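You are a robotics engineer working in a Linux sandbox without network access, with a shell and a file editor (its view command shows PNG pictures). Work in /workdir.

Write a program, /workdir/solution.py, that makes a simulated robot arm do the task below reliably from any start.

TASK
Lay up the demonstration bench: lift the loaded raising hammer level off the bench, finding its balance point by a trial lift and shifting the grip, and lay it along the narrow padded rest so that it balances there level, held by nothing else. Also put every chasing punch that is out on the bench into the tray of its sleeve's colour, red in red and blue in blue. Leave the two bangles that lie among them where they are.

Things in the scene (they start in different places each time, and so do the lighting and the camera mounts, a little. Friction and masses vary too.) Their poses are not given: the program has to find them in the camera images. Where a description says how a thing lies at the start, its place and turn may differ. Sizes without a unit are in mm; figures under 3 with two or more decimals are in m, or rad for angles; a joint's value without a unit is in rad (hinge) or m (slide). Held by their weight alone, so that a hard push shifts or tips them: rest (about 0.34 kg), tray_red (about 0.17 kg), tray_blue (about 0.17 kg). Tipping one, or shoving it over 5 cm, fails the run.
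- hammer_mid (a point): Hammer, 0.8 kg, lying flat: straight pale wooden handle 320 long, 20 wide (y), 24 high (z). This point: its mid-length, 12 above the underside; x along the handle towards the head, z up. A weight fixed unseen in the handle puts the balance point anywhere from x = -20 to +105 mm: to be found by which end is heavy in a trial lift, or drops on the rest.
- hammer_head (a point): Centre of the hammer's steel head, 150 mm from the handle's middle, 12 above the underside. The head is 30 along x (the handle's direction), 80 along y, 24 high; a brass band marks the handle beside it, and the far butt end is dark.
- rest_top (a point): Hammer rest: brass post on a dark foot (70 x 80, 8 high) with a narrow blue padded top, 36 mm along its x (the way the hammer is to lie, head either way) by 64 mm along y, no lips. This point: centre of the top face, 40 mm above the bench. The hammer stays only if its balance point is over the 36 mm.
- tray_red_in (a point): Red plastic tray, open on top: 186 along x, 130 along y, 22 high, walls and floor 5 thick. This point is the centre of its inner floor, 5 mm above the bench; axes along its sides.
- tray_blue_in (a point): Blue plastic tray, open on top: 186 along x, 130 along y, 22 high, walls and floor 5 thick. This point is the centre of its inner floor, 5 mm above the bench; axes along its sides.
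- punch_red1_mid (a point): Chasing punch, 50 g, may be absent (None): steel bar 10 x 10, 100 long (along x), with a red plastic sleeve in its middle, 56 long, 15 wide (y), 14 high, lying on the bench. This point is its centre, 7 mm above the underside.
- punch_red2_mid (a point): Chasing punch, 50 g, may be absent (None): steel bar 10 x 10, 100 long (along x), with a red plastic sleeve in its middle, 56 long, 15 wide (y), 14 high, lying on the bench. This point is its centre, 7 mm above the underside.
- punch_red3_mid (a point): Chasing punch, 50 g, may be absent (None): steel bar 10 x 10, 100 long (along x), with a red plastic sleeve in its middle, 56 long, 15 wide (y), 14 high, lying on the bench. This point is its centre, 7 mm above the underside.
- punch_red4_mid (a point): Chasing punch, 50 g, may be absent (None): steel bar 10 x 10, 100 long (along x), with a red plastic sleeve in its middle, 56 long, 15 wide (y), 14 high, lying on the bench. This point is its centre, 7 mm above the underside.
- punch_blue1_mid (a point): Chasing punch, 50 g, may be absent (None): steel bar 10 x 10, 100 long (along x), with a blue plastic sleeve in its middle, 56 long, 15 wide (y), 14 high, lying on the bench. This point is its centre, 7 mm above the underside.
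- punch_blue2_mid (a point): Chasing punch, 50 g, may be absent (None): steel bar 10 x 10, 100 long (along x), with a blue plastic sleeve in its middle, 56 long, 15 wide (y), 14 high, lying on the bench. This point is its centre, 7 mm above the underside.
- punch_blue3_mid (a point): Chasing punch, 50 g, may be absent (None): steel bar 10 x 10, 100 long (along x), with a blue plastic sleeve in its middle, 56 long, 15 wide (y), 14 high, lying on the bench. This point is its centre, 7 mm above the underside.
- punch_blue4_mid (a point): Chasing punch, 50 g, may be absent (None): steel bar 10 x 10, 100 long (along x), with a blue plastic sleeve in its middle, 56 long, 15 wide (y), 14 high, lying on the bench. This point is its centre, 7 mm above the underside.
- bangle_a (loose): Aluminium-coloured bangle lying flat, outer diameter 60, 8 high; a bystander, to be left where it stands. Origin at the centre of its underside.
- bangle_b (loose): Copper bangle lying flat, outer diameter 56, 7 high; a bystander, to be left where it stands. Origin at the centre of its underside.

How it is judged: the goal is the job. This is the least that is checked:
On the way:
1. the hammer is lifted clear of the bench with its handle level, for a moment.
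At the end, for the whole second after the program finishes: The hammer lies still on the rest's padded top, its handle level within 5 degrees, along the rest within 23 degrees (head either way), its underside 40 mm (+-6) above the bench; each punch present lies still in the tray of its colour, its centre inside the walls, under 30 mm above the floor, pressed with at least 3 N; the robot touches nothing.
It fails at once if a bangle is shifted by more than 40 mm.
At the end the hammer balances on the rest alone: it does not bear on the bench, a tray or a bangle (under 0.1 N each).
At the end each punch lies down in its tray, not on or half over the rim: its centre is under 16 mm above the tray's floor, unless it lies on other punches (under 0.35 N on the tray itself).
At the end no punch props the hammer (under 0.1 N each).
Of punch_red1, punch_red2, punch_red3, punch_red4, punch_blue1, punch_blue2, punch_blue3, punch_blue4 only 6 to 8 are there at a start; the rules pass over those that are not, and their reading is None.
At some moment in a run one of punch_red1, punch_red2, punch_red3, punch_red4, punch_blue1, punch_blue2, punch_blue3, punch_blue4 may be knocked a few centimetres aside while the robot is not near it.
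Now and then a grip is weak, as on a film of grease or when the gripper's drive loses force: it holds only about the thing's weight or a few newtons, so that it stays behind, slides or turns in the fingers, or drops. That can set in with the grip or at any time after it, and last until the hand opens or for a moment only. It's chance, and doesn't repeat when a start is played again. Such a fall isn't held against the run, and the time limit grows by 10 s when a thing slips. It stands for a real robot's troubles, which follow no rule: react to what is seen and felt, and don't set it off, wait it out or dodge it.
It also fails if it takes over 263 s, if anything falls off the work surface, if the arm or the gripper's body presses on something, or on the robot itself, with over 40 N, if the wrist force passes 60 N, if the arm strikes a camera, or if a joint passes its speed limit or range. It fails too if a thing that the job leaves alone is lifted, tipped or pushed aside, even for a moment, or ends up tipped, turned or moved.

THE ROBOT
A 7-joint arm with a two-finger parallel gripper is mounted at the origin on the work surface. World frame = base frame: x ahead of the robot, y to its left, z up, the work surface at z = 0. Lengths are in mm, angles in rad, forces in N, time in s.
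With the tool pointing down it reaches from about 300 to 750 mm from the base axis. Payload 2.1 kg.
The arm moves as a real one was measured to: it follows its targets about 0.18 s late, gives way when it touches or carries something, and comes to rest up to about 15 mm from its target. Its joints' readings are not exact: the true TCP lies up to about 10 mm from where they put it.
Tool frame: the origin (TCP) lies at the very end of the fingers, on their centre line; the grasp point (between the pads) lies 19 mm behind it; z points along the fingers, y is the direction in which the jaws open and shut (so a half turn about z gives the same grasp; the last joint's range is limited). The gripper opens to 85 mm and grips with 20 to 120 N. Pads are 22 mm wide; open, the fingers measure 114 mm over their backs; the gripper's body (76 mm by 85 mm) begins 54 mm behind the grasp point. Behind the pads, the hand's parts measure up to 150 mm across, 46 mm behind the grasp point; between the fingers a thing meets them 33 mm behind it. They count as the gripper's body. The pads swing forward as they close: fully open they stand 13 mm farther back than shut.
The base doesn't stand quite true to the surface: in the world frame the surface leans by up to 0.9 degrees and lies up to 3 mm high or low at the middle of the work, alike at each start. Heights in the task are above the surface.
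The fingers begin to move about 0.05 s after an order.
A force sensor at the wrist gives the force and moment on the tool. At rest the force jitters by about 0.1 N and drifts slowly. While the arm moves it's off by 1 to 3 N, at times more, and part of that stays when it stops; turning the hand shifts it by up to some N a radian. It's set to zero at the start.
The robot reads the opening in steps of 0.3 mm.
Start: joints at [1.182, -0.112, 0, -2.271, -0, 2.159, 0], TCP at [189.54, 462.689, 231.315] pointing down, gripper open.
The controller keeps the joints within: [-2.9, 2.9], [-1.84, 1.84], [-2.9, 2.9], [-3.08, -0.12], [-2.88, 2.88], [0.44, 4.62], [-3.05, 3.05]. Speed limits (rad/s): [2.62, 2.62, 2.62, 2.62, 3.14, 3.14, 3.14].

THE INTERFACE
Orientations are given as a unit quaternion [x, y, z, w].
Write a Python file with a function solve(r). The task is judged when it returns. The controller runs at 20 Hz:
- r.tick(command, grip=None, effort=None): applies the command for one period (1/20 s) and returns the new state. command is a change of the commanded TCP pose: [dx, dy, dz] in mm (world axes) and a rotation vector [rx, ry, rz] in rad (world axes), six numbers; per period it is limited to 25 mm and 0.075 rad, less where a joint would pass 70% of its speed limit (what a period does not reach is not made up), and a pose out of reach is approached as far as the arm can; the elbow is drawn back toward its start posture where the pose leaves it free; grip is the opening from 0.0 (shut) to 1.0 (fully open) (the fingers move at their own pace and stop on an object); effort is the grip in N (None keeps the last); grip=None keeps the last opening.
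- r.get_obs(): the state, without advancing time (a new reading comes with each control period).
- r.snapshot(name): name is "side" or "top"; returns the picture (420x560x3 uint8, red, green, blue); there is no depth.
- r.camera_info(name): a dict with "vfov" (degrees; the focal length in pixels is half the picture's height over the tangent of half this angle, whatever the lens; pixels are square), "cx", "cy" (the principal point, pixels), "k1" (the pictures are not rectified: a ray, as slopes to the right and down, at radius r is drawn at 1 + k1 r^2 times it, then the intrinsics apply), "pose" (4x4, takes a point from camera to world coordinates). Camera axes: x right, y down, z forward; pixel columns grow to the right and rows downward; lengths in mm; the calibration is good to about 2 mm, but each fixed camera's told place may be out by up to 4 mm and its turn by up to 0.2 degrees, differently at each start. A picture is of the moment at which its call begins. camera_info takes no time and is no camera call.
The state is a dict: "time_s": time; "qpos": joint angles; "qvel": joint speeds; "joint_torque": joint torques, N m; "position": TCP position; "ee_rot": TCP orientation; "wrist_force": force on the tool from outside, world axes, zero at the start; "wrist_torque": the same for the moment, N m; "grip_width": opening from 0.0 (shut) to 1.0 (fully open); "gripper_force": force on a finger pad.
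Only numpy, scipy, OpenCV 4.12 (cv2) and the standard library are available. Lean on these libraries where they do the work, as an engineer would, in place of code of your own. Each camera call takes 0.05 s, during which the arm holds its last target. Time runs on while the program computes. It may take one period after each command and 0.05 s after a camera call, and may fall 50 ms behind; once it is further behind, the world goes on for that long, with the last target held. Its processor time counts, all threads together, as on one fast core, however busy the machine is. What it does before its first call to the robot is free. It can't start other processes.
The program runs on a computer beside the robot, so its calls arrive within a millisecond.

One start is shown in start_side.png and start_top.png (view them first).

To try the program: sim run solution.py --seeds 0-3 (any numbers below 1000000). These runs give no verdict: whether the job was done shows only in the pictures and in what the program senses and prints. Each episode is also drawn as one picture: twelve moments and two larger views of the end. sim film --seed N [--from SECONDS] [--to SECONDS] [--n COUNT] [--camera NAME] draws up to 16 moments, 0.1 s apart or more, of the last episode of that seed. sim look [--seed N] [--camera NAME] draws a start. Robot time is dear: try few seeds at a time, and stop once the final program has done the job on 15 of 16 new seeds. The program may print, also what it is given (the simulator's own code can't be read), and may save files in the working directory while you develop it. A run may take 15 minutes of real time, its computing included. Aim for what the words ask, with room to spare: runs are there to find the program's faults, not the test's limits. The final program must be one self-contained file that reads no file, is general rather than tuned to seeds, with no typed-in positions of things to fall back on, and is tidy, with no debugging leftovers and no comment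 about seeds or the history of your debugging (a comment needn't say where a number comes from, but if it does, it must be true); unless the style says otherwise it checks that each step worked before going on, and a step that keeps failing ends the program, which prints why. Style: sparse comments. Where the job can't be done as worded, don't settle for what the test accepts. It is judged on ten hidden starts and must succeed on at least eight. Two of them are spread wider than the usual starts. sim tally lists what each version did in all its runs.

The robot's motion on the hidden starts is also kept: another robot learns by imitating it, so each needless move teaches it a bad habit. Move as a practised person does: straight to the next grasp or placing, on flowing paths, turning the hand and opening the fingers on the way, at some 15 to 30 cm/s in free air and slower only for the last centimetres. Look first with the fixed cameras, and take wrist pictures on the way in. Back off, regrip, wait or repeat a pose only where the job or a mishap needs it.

View /workdir/start_side.png

View /workdir/start_top.png

```bash
cd /workdir; ls -la; sim --help; sim run --help; sim look --help; sim film --help; python3 -V; nproc
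```

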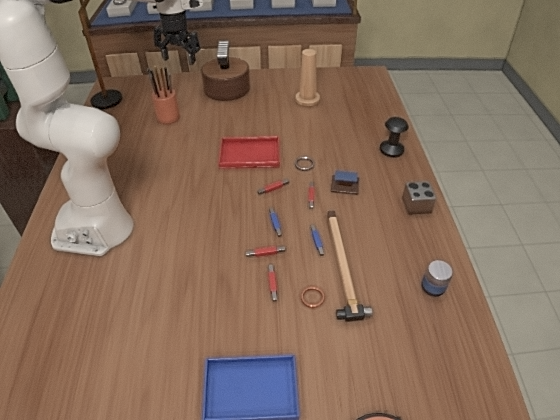

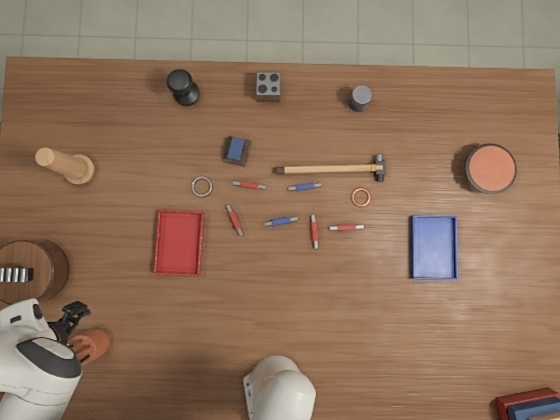

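```text
total 604
drwxr-xr-x  3 agent agent   4096 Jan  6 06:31 .
drwxr-xr-x 23 root  root    4096 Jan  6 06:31 ..
drwxr-xr-x  2 agent agent   4096 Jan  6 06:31 pics
-rw-r--r--  1 agent agent 322319 Jan  1  1970 start_side.png
-rw-r--r--  1 agent agent 279312 Jan  1  1970 start_top.png
usage: sim [-h] {run,look,film,tally} ...

positional arguments:
  {run,look,film,tally}

options:
  -h, --help            show this help message and exit
usage: sim run [-h] [--seeds SEEDS] [--film] program

positional arguments:
  program

options:
  -h, --help     show this help message and exit
  --seeds SEEDS
  --film
usage: sim look [-h] [--seed SEED] [--camera CAMERA]

options:
  -h, --help       show this help message and exit
  --seed SEED
  --camera CAMERA
usage: sim film [-h] [--seed SEED] [--from START] [--to STOP] [--n N]
                [--camera CAMERA]

options:
  -h, --help       show this help message and exit
  --seed SEED
  --from START
  --to STOP
  --n N
  --camera CAMERA
Python 3.13.15
4
```

```bash
cd /workdir; for s in 0 1 2 3 4 5; do sim look --seed $s; done; ls pics; sim tally
```

```text
picture: /workdir/pics/look_1.png
picture: /workdir/pics/look_2.png
picture: /workdir/pics/look_3.png
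picture: /workdir/pics/look_4.png
picture: /workdir/pics/look_5.png
picture: /workdir/pics/look_6.png
look_1.png
look_2.png
look_3.png
look_4.png
look_5.png
look_6.png
no runs yet
```

View /workdir/pics/look_1.png

```bash
cd /workdir; python3 -c "
import cv2
for i in range(1,7): print(cv2.imread(f'pics/look_{i}.png').shape)"
```

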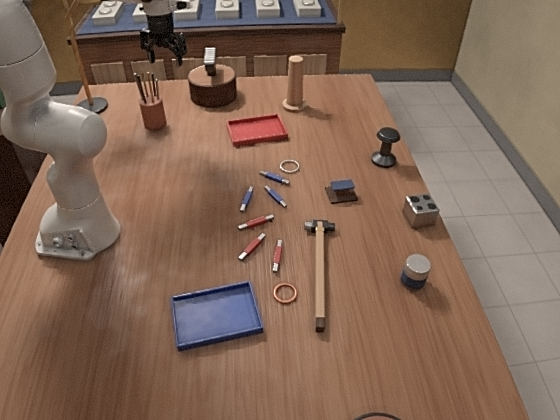

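```text
(420, 560, 3)
(420, 560, 3)
(420, 560, 3)
(420, 560, 3)
(420, 560, 3)
(420, 560, 3)
```

```bash
cd /workdir; mkdir -p dev data; cat > dev/probe.py <<'E'
import pickle, time, os, numpy as np
def solve(r):
    d={'obs':r.get_obs()}
    for c in ('top','side'):
        d[c+'_info']=r.camera_info(c)
        d[c]=[r.snapshot(c) for _ in range(3)]
    n=len([f for f in os.listdir('/workdir/data') if f.startswith('s')])
    pickle.dump(d,open(f'/workdir/data/s{time.time():.3f}.pkl','wb'))
    print(d['obs'],d['top_info'],d['side_info'])
E
time sim run dev/probe.py --seeds 0-1; ls data pics
```

```text
seed 0: ran (1.6 s)
  peaks (forces smoothed over 0.04 s; joint_speed as a share of its limit): {'wrist_N': 0.05, 'joint_speed': 0.0}
  printed:
    {'time_s': 0.0, 'qpos': array([ 1.18197695e+00, -1.12318166e-01,  4.44246221e-05, -2.26993723e+00,
           -7.71891776e-08,  2.15904289e+00,  4.38910105e-05]), 'qvel': array([-1.73650616e-03, -8.76338309e-04, -1.32222718e-03, -7.64140349e-05,
            7.03596646e-04,  2.67602905e-03,  2.07002368e-04]), 'joint_torque': array([  0.09714085, -26.40417161,   0.02923101,  22.73200038,
             0.66999978,   2.33476817,   0.13564993]), 'position': array([189.680336  , 463.05834779, 232.05156773]), 'ee_rot': array([ 8.30390031e-01,  5.57182098e-01,  5.92551909e-04, -3.94596284e-04]), 'wrist_force': array([0., 0., 0.]), 'wrist_torque': array([-0.00296581, -0.00191839, -0.00446105]), 'gripper_force': 0.0, 'grip_width': 1.0016861826697891} {'vfov': 54.26844031017267, 'cx': 281.17444692515727, 'cy': 204.2521039985253, 'k1': 0.0015088922982240023, 'pose': array([[-5.94028572e-03, -9.95339501e-01,  9.62496252e-02,
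             3.88282259e+02],
           [-9.99970711e-01,  5.44812532e-03, -5.37537054e-03,
             3.77788427e+00],
           [ 4.82593861e-03, -9.62787374e-02, -9.95342712e-01,
             1.18791585e+03],
           [ 0.00000000e+00,  0.00000000e+00,  0.00000000e+00,
             1.00000000e+00]])} {'vfov': 51.07801192345209, 'cx': 281.4986199083392, 'cy': 209.60723634201335, 'k1': -0.13573004132070055, 'pose': array([[ 9.96331593e-01, -5.06986743e-02,  6.89420206e-02,
             4.22437139e+02],
           [-8.47631658e-02, -6.95466886e-01,  7.13541181e-01,
            -8.12410804e+02],
           [ 1.17713005e-02, -7.16767365e-01, -6.97213010e-01,
             8.45872862e+02],
           [ 0.00000000e+00,  0.00000000e+00,  0.00000000e+00,
             1.00000000e+00]])}
seed 1: ran (1.6 s)
  peaks (forces smoothed over 0.04 s; joint_speed as a share of its limit): {'wrist_N': 0.05, 'joint_speed': 0.0}
  printed:
    {'time_s': 0.0, 'qpos': array([ 1.18200500e+00, -1.12292462e-01,  5.31049841e-06, -2.26996515e+00,
            7.84576190e-06,  2.15911708e+00, -1.15460610e-05]), 'qvel': array([-0.00148615, -0.00024051,  0.00194421,  0.00140471,  0.00091851,
            0.00137646,  0.0006975 ]), 'joint_torque': array([  0.10161207, -26.37090154,   0.04522514,  22.77160468,
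             0.69963634,   2.34754621,   0.13512901]), 'position': array([189.6859936 , 463.06289702, 232.03259352]), 'ee_rot': array([ 8.30378819e-01,  5.57198793e-01,  5.98044740e-04, -4.04863908e-04]), 'wrist_force': array([0., 0., 0.]), 'wrist_torque': array([ 0.00440221, -0.01007204,  0.00297992]), 'gripper_force': 0.0, 'grip_width': 1.0016861826697891} {'vfov': 54.26844031017267, 'cx': 281.17444692515727, 'cy': 204.2521039985253, 'k1': 0.0015088922982240023, 'pose': array([[-2.01696114e-02, -9.94200237e-01,  1.05636527e-01,
             3.73155211e+02],
           [-9.99795975e-01,  1.99411813e-02, -3.21829148e-03,
             1.36552757e+01],
           [ 1.09310901e-03, -1.05679887e-01, -9.94399601e-01,
             1.21047408e+03],
           [ 0.00000000e+00,  0.00000000e+00,  0.00000000e+00,
             1.00000000e+00]])} {'vfov': 51.07801192345209, 'cx': 281.4986199083392, 'cy': 209.60723634201335, 'k1': -0.13573004132070055, 'pose': array([[ 9.93977972e-01, -8.72254911e-02,  6.63287666e-02,
             4.21888799e+02],
           [-1.08524322e-01, -6.99760782e-01,  7.06085915e-01,
            -7.97836532e+02],
           [-1.51744211e-02, -7.09032130e-01, -7.05012890e-01,
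             8.60010171e+02],
           [ 0.00000000e+00,  0.00000000e+00,  0.00000000e+00,
             1.00000000e+00]])}
2 run
data:
s1799217161.402.pkl
s1799217162.286.pkl

pics:
look_1.png
look_2.png
look_3.png
look_4.png
look_5.png
look_6.png

real	0m7.309s
user	0m0.037s
sys	0m0.020s
```

```bash
cd /workdir; sed -i '/print/d' dev/probe.py; sim run dev/probe.py --seeds 2-19 | grep -v peaks; cat > dev/mont.py <<'E'
import pickle,glob,cv2,numpy as np
D=[pickle.load(open(f,'rb')) for f in sorted(glob.glob('data/s*.pkl'))]
print(len(D))
for k in range(0,len(D),12):
    ims=[d['top'][0][:,:,::-1][40:380] for d in D[k:k+12]]
    while len(ims)<12: ims.append(ims[0]*0)
    cv2.imwrite(f'pics/m{k}.png',np.vstack([np.hstack(ims[i:i+3]) for i in range(0,12,3)]))
d=D[0]; print(np.std(d['top'][0].astype(float)-d['top'][1]))
cv2.imwrite('pics/z.png',np.vstack([cv2.resize(d['top'][0][110:300,130:460,::-1],None,fx=4,fy=4,interpolation=cv2.INTER_CUBIC),cv2.resize(d['side'][0][150:340,130:460,::-1],None,fx=4,fy=4,interpolation=cv2.INTER_CUBIC)]))
E
python3 dev/mont.py
```

```text
seed 2: ran (1.6 s)
seed 3: ran (1.6 s)
seed 4: ran (1.6 s)
seed 5: ran (1.6 s)
seed 6: ran (1.6 s)
seed 7: ran (1.6 s)
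seed 8: ran (1.6 s)
seed 9: ran (1.6 s)
seed 10: ran (1.6 s)
seed 11: ran (1.6 s)
seed 12: ran (1.6 s)
seed 13: ran (1.6 s)
seed 14: ran (1.6 s)
seed 15: ran (1.6 s)
seed 16: ran (1.6 s)
seed 17: ran (1.6 s)
seed 18: ran (1.6 s)
seed 19: ran (1.6 s)
18 run
20
2.026038902458818
```

View /workdir/pics/m0.png

View /workdir/pics/m12.png

View /workdir/pics/z.png

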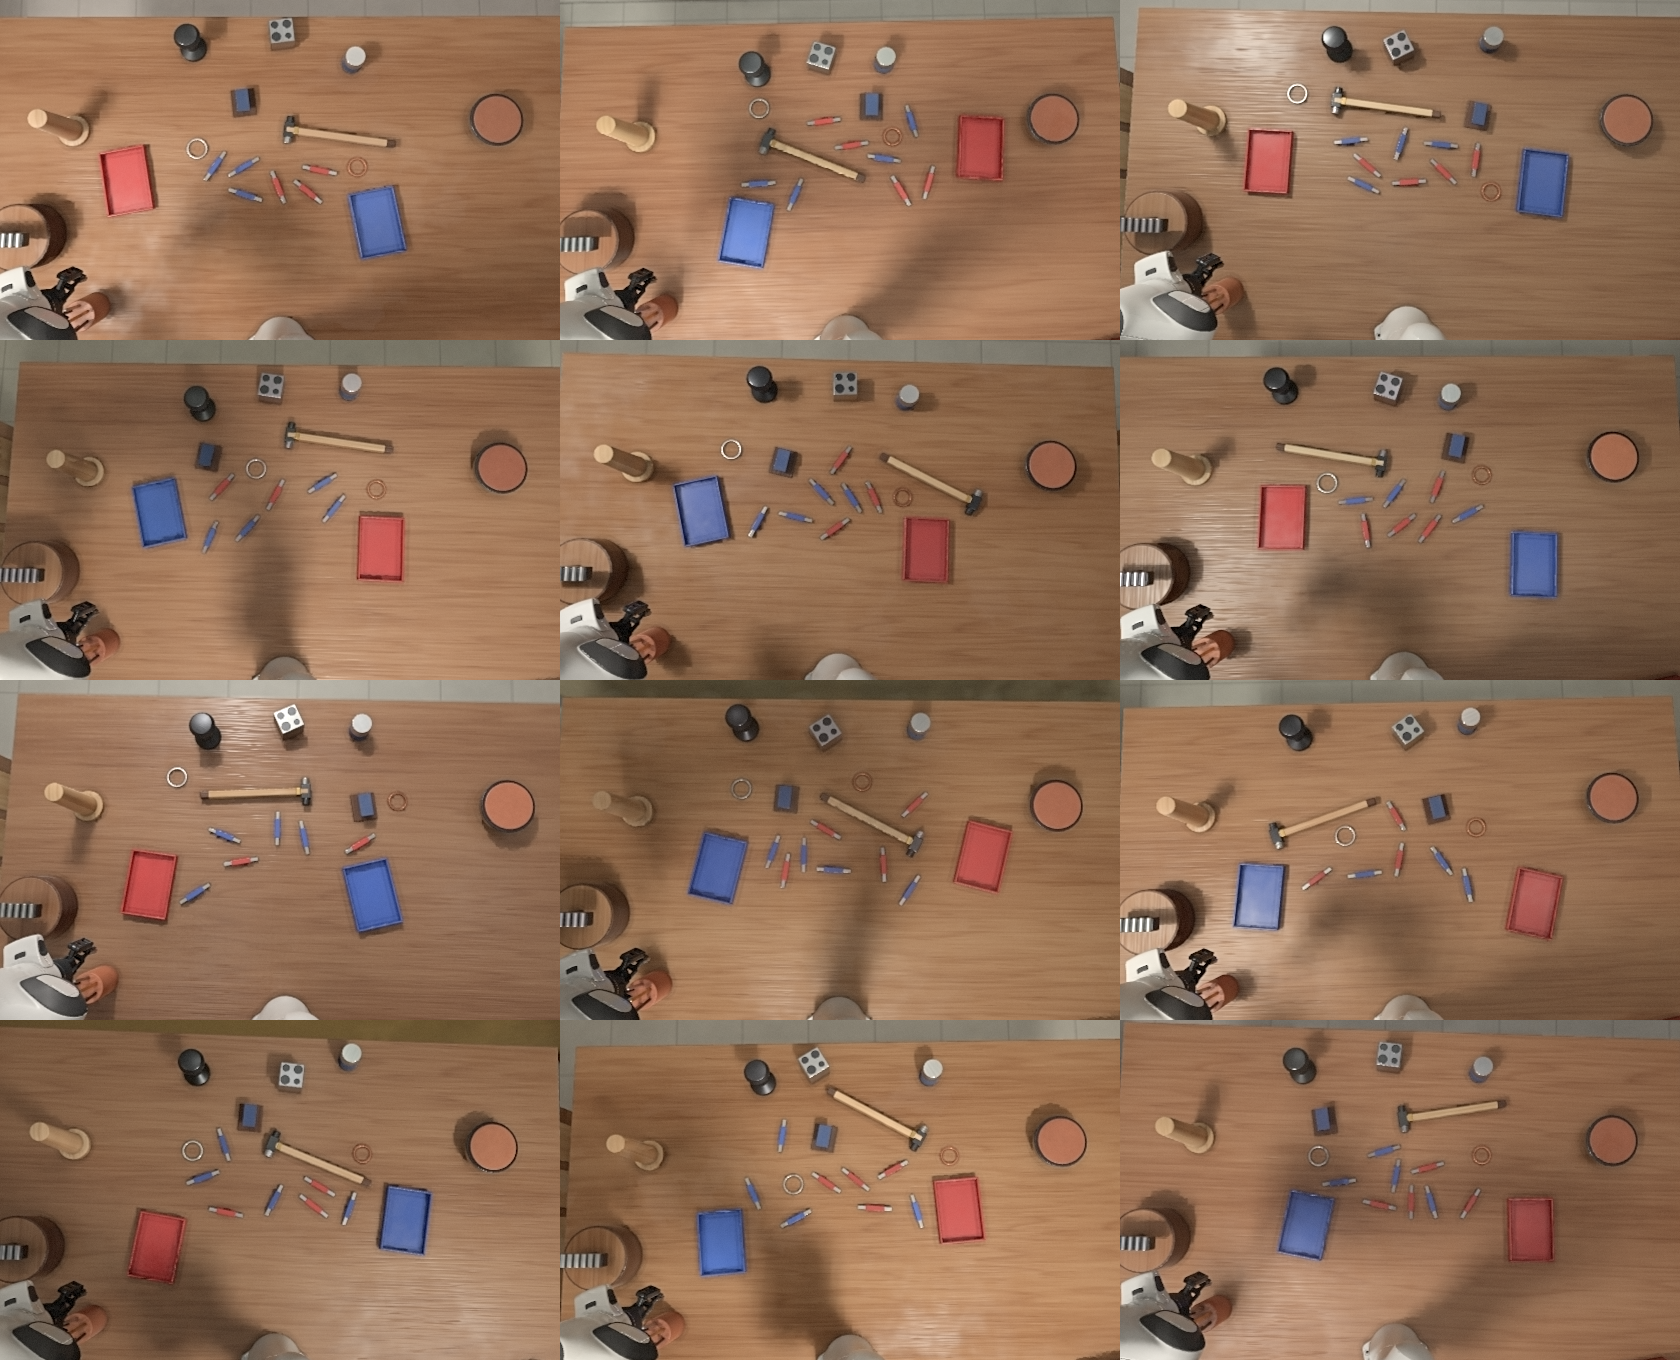

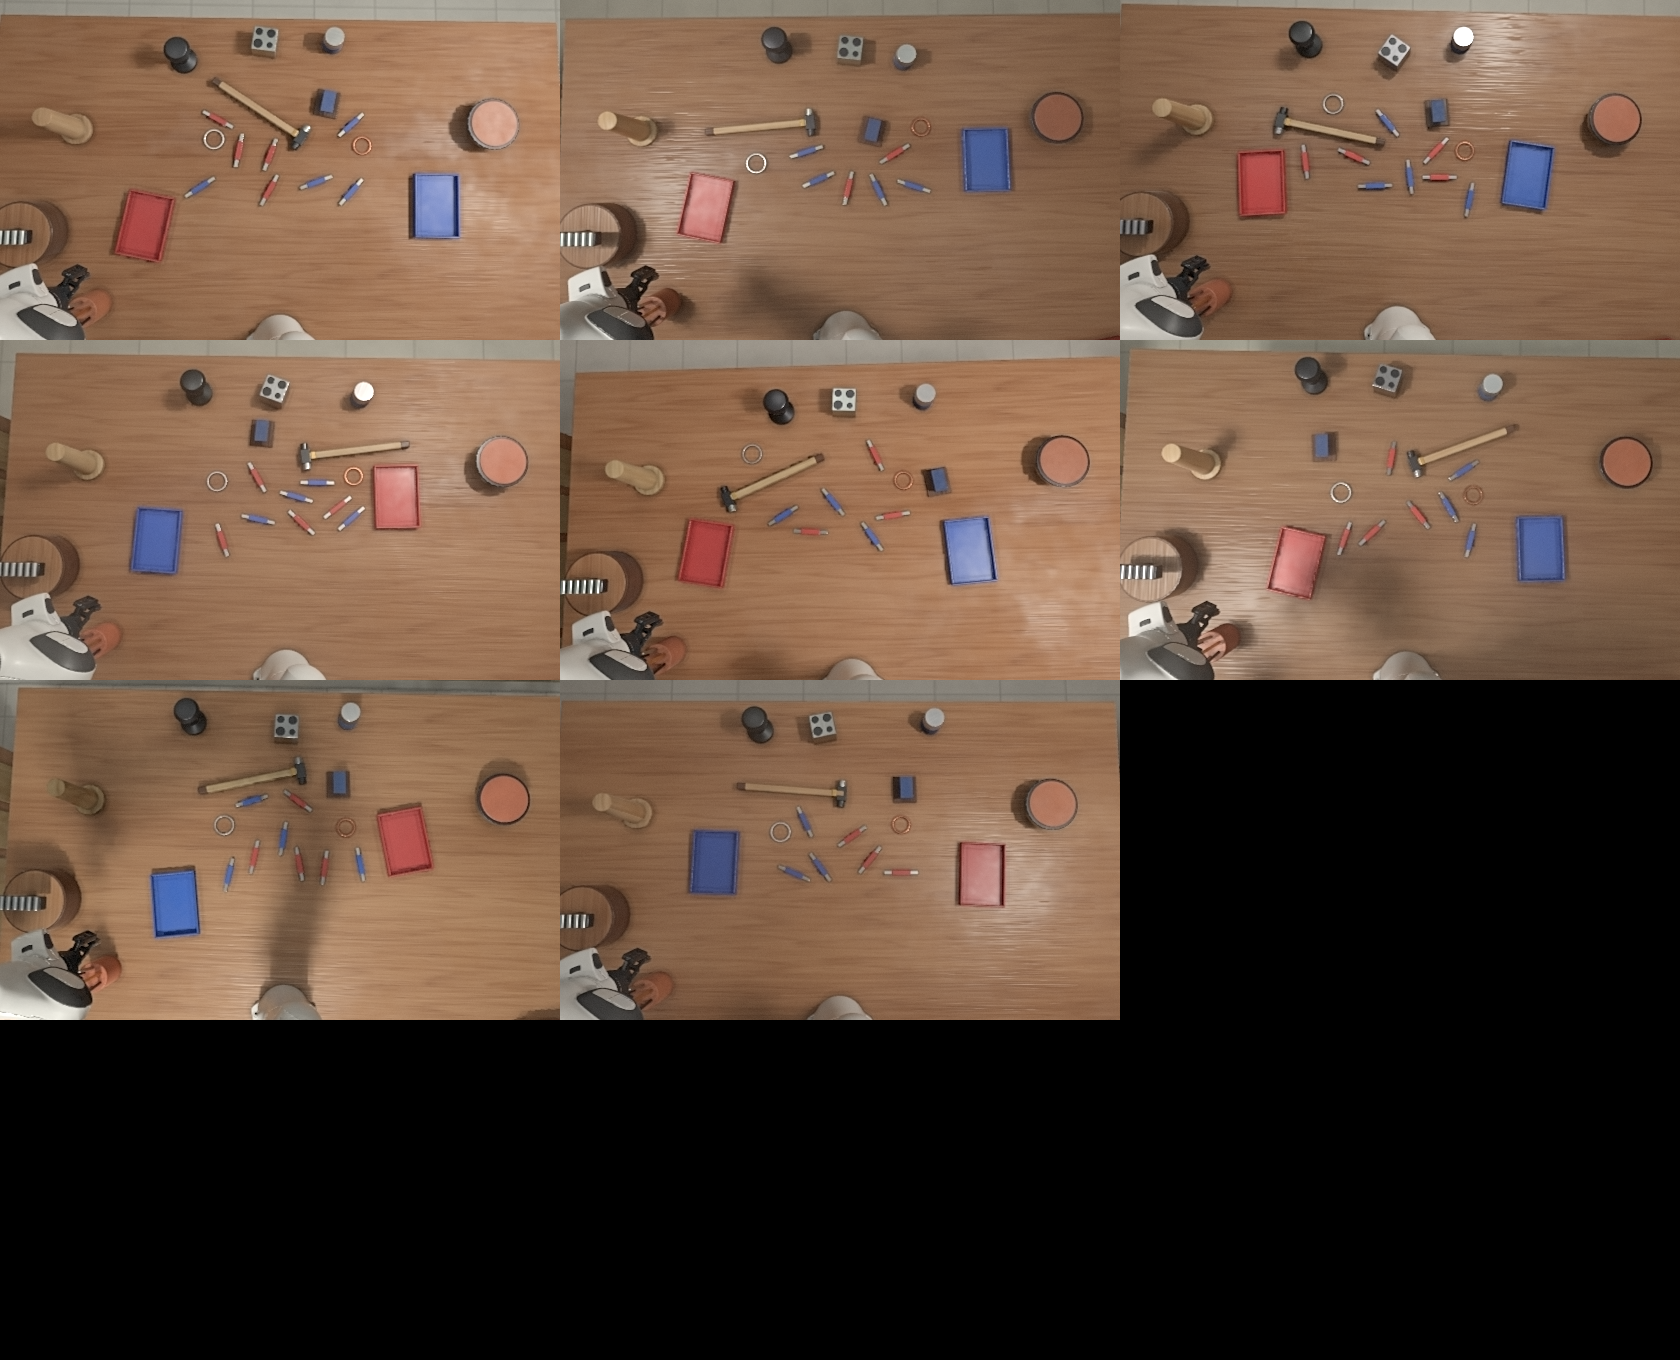

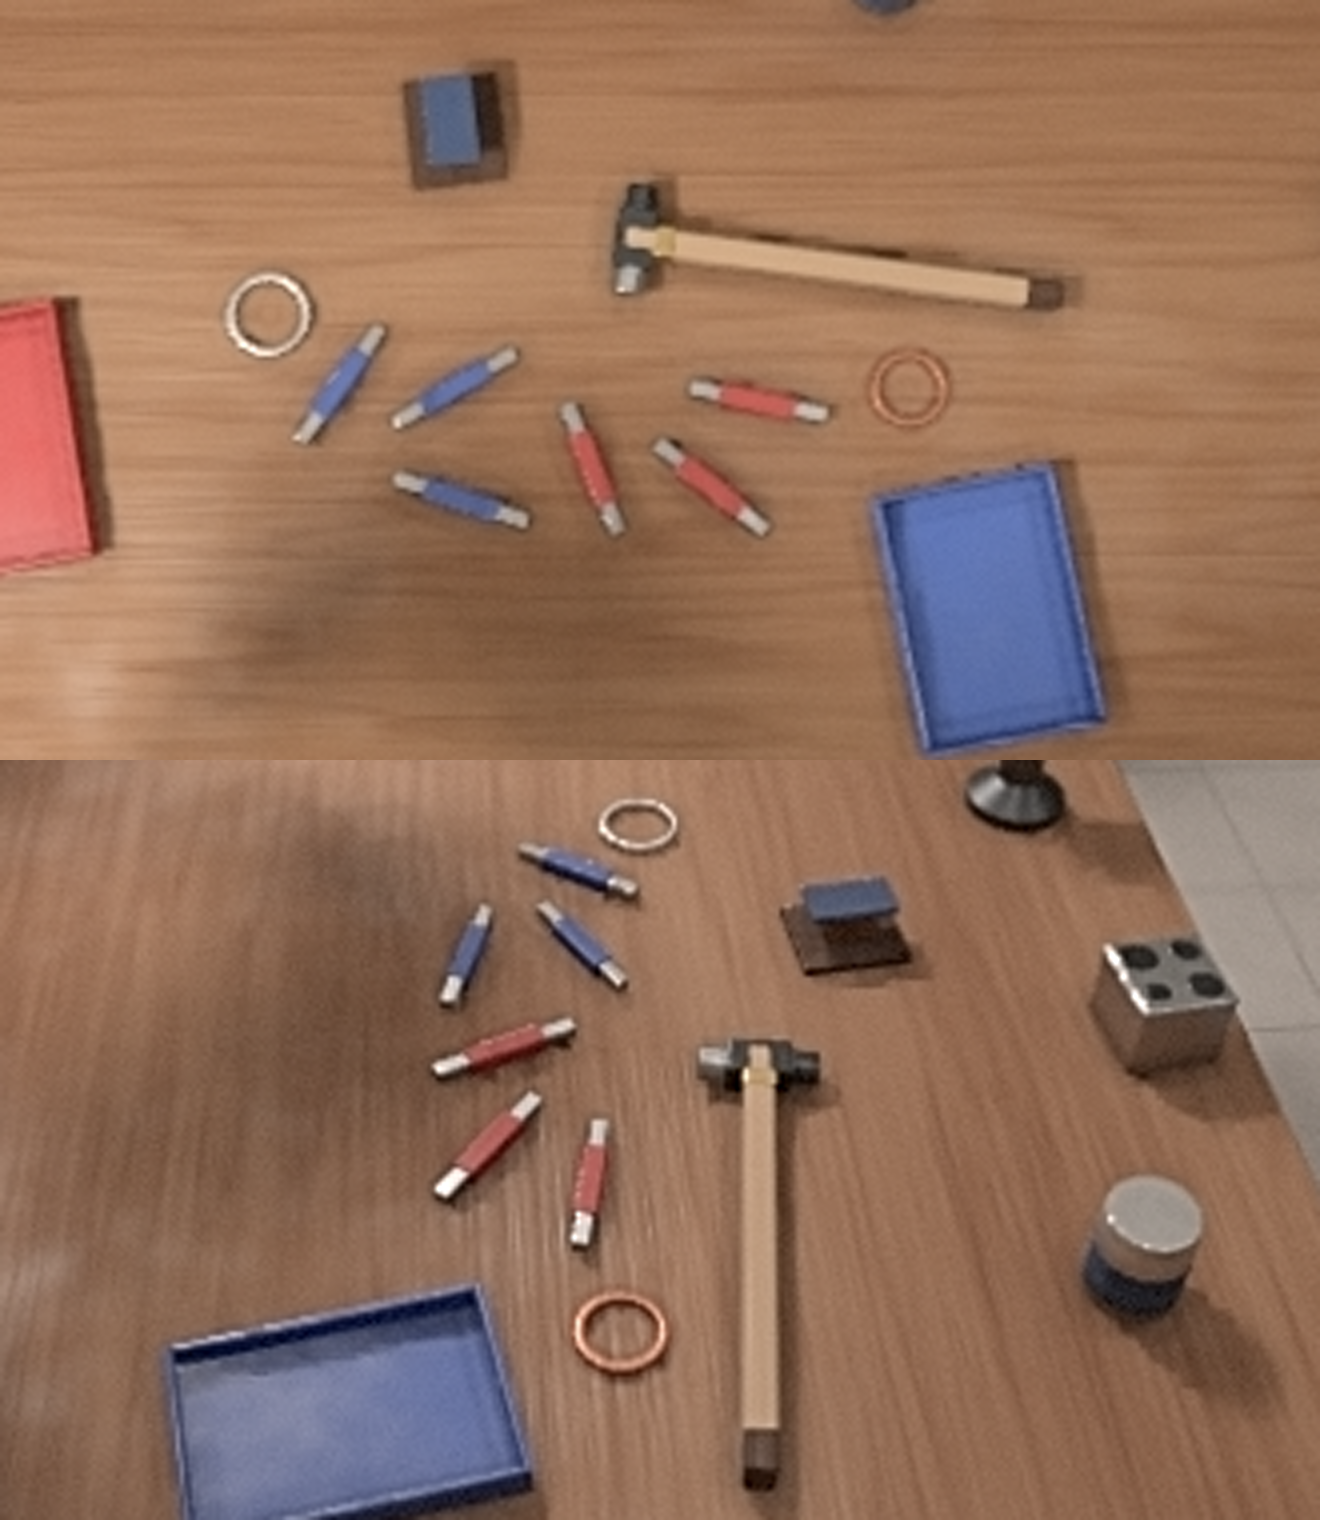

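```bash
cd /workdir; cat > dev/common.py <<'E'
import pickle,glob,cv2,numpy as np
def load(p='data/s*.pkl'): return [pickle.load(open(f,'rb')) for f in sorted(glob.glob(p))]
def proj(info,P):
    T=info['pose']; c=(np.asarray(P,float)-T[:3,3])@T[:3,:3]
    s=c[...,:2]/c[...,2:]; s=s*(1+info['k1']*(s**2).sum(-1,keepdims=True))
    f=210/np.tan(np.radians(info['vfov'])/2)
    return s*f+[info['cx'],info['cy']]
def ortho(img,info,z,step=1):
    X,Y=np.meshgrid(np.arange(900,150,-step),np.arange(650,-650,-step),indexing='ij')
    uv=proj(info,np.stack([X,Y,X*0+z],-1)).astype(np.float32)
    return cv2.remap(img,uv[...,0],uv[...,1],cv2.INTER_CUBIC)
E
python3 - <<'E'
import sys; sys.path.insert(0,'dev')
from common import *
D=load()
ims=[]
for s in (0,1):
  for c in ('top','side'):
    o=ortho(D[s][c][0],D[s][c+'_info'],10)[:,:,::-1].copy()
    for x in range(200,900,100):
        for y in range(-600,650,100):
            cv2.circle(o,(650-y,900-x),2,(0,255,0),-1); cv2.putText(o,f'{x},{y}',(650-y,900-x),0,.4,(0,255,0))
    ims.append(o)
cv2.imwrite('pics/z.png',cv2.resize(np.vstack([np.hstack(ims[:2]),np.hstack(ims[2:])]),None,fx=.75,fy=.75))
E
```

View /workdir/pics/z.png

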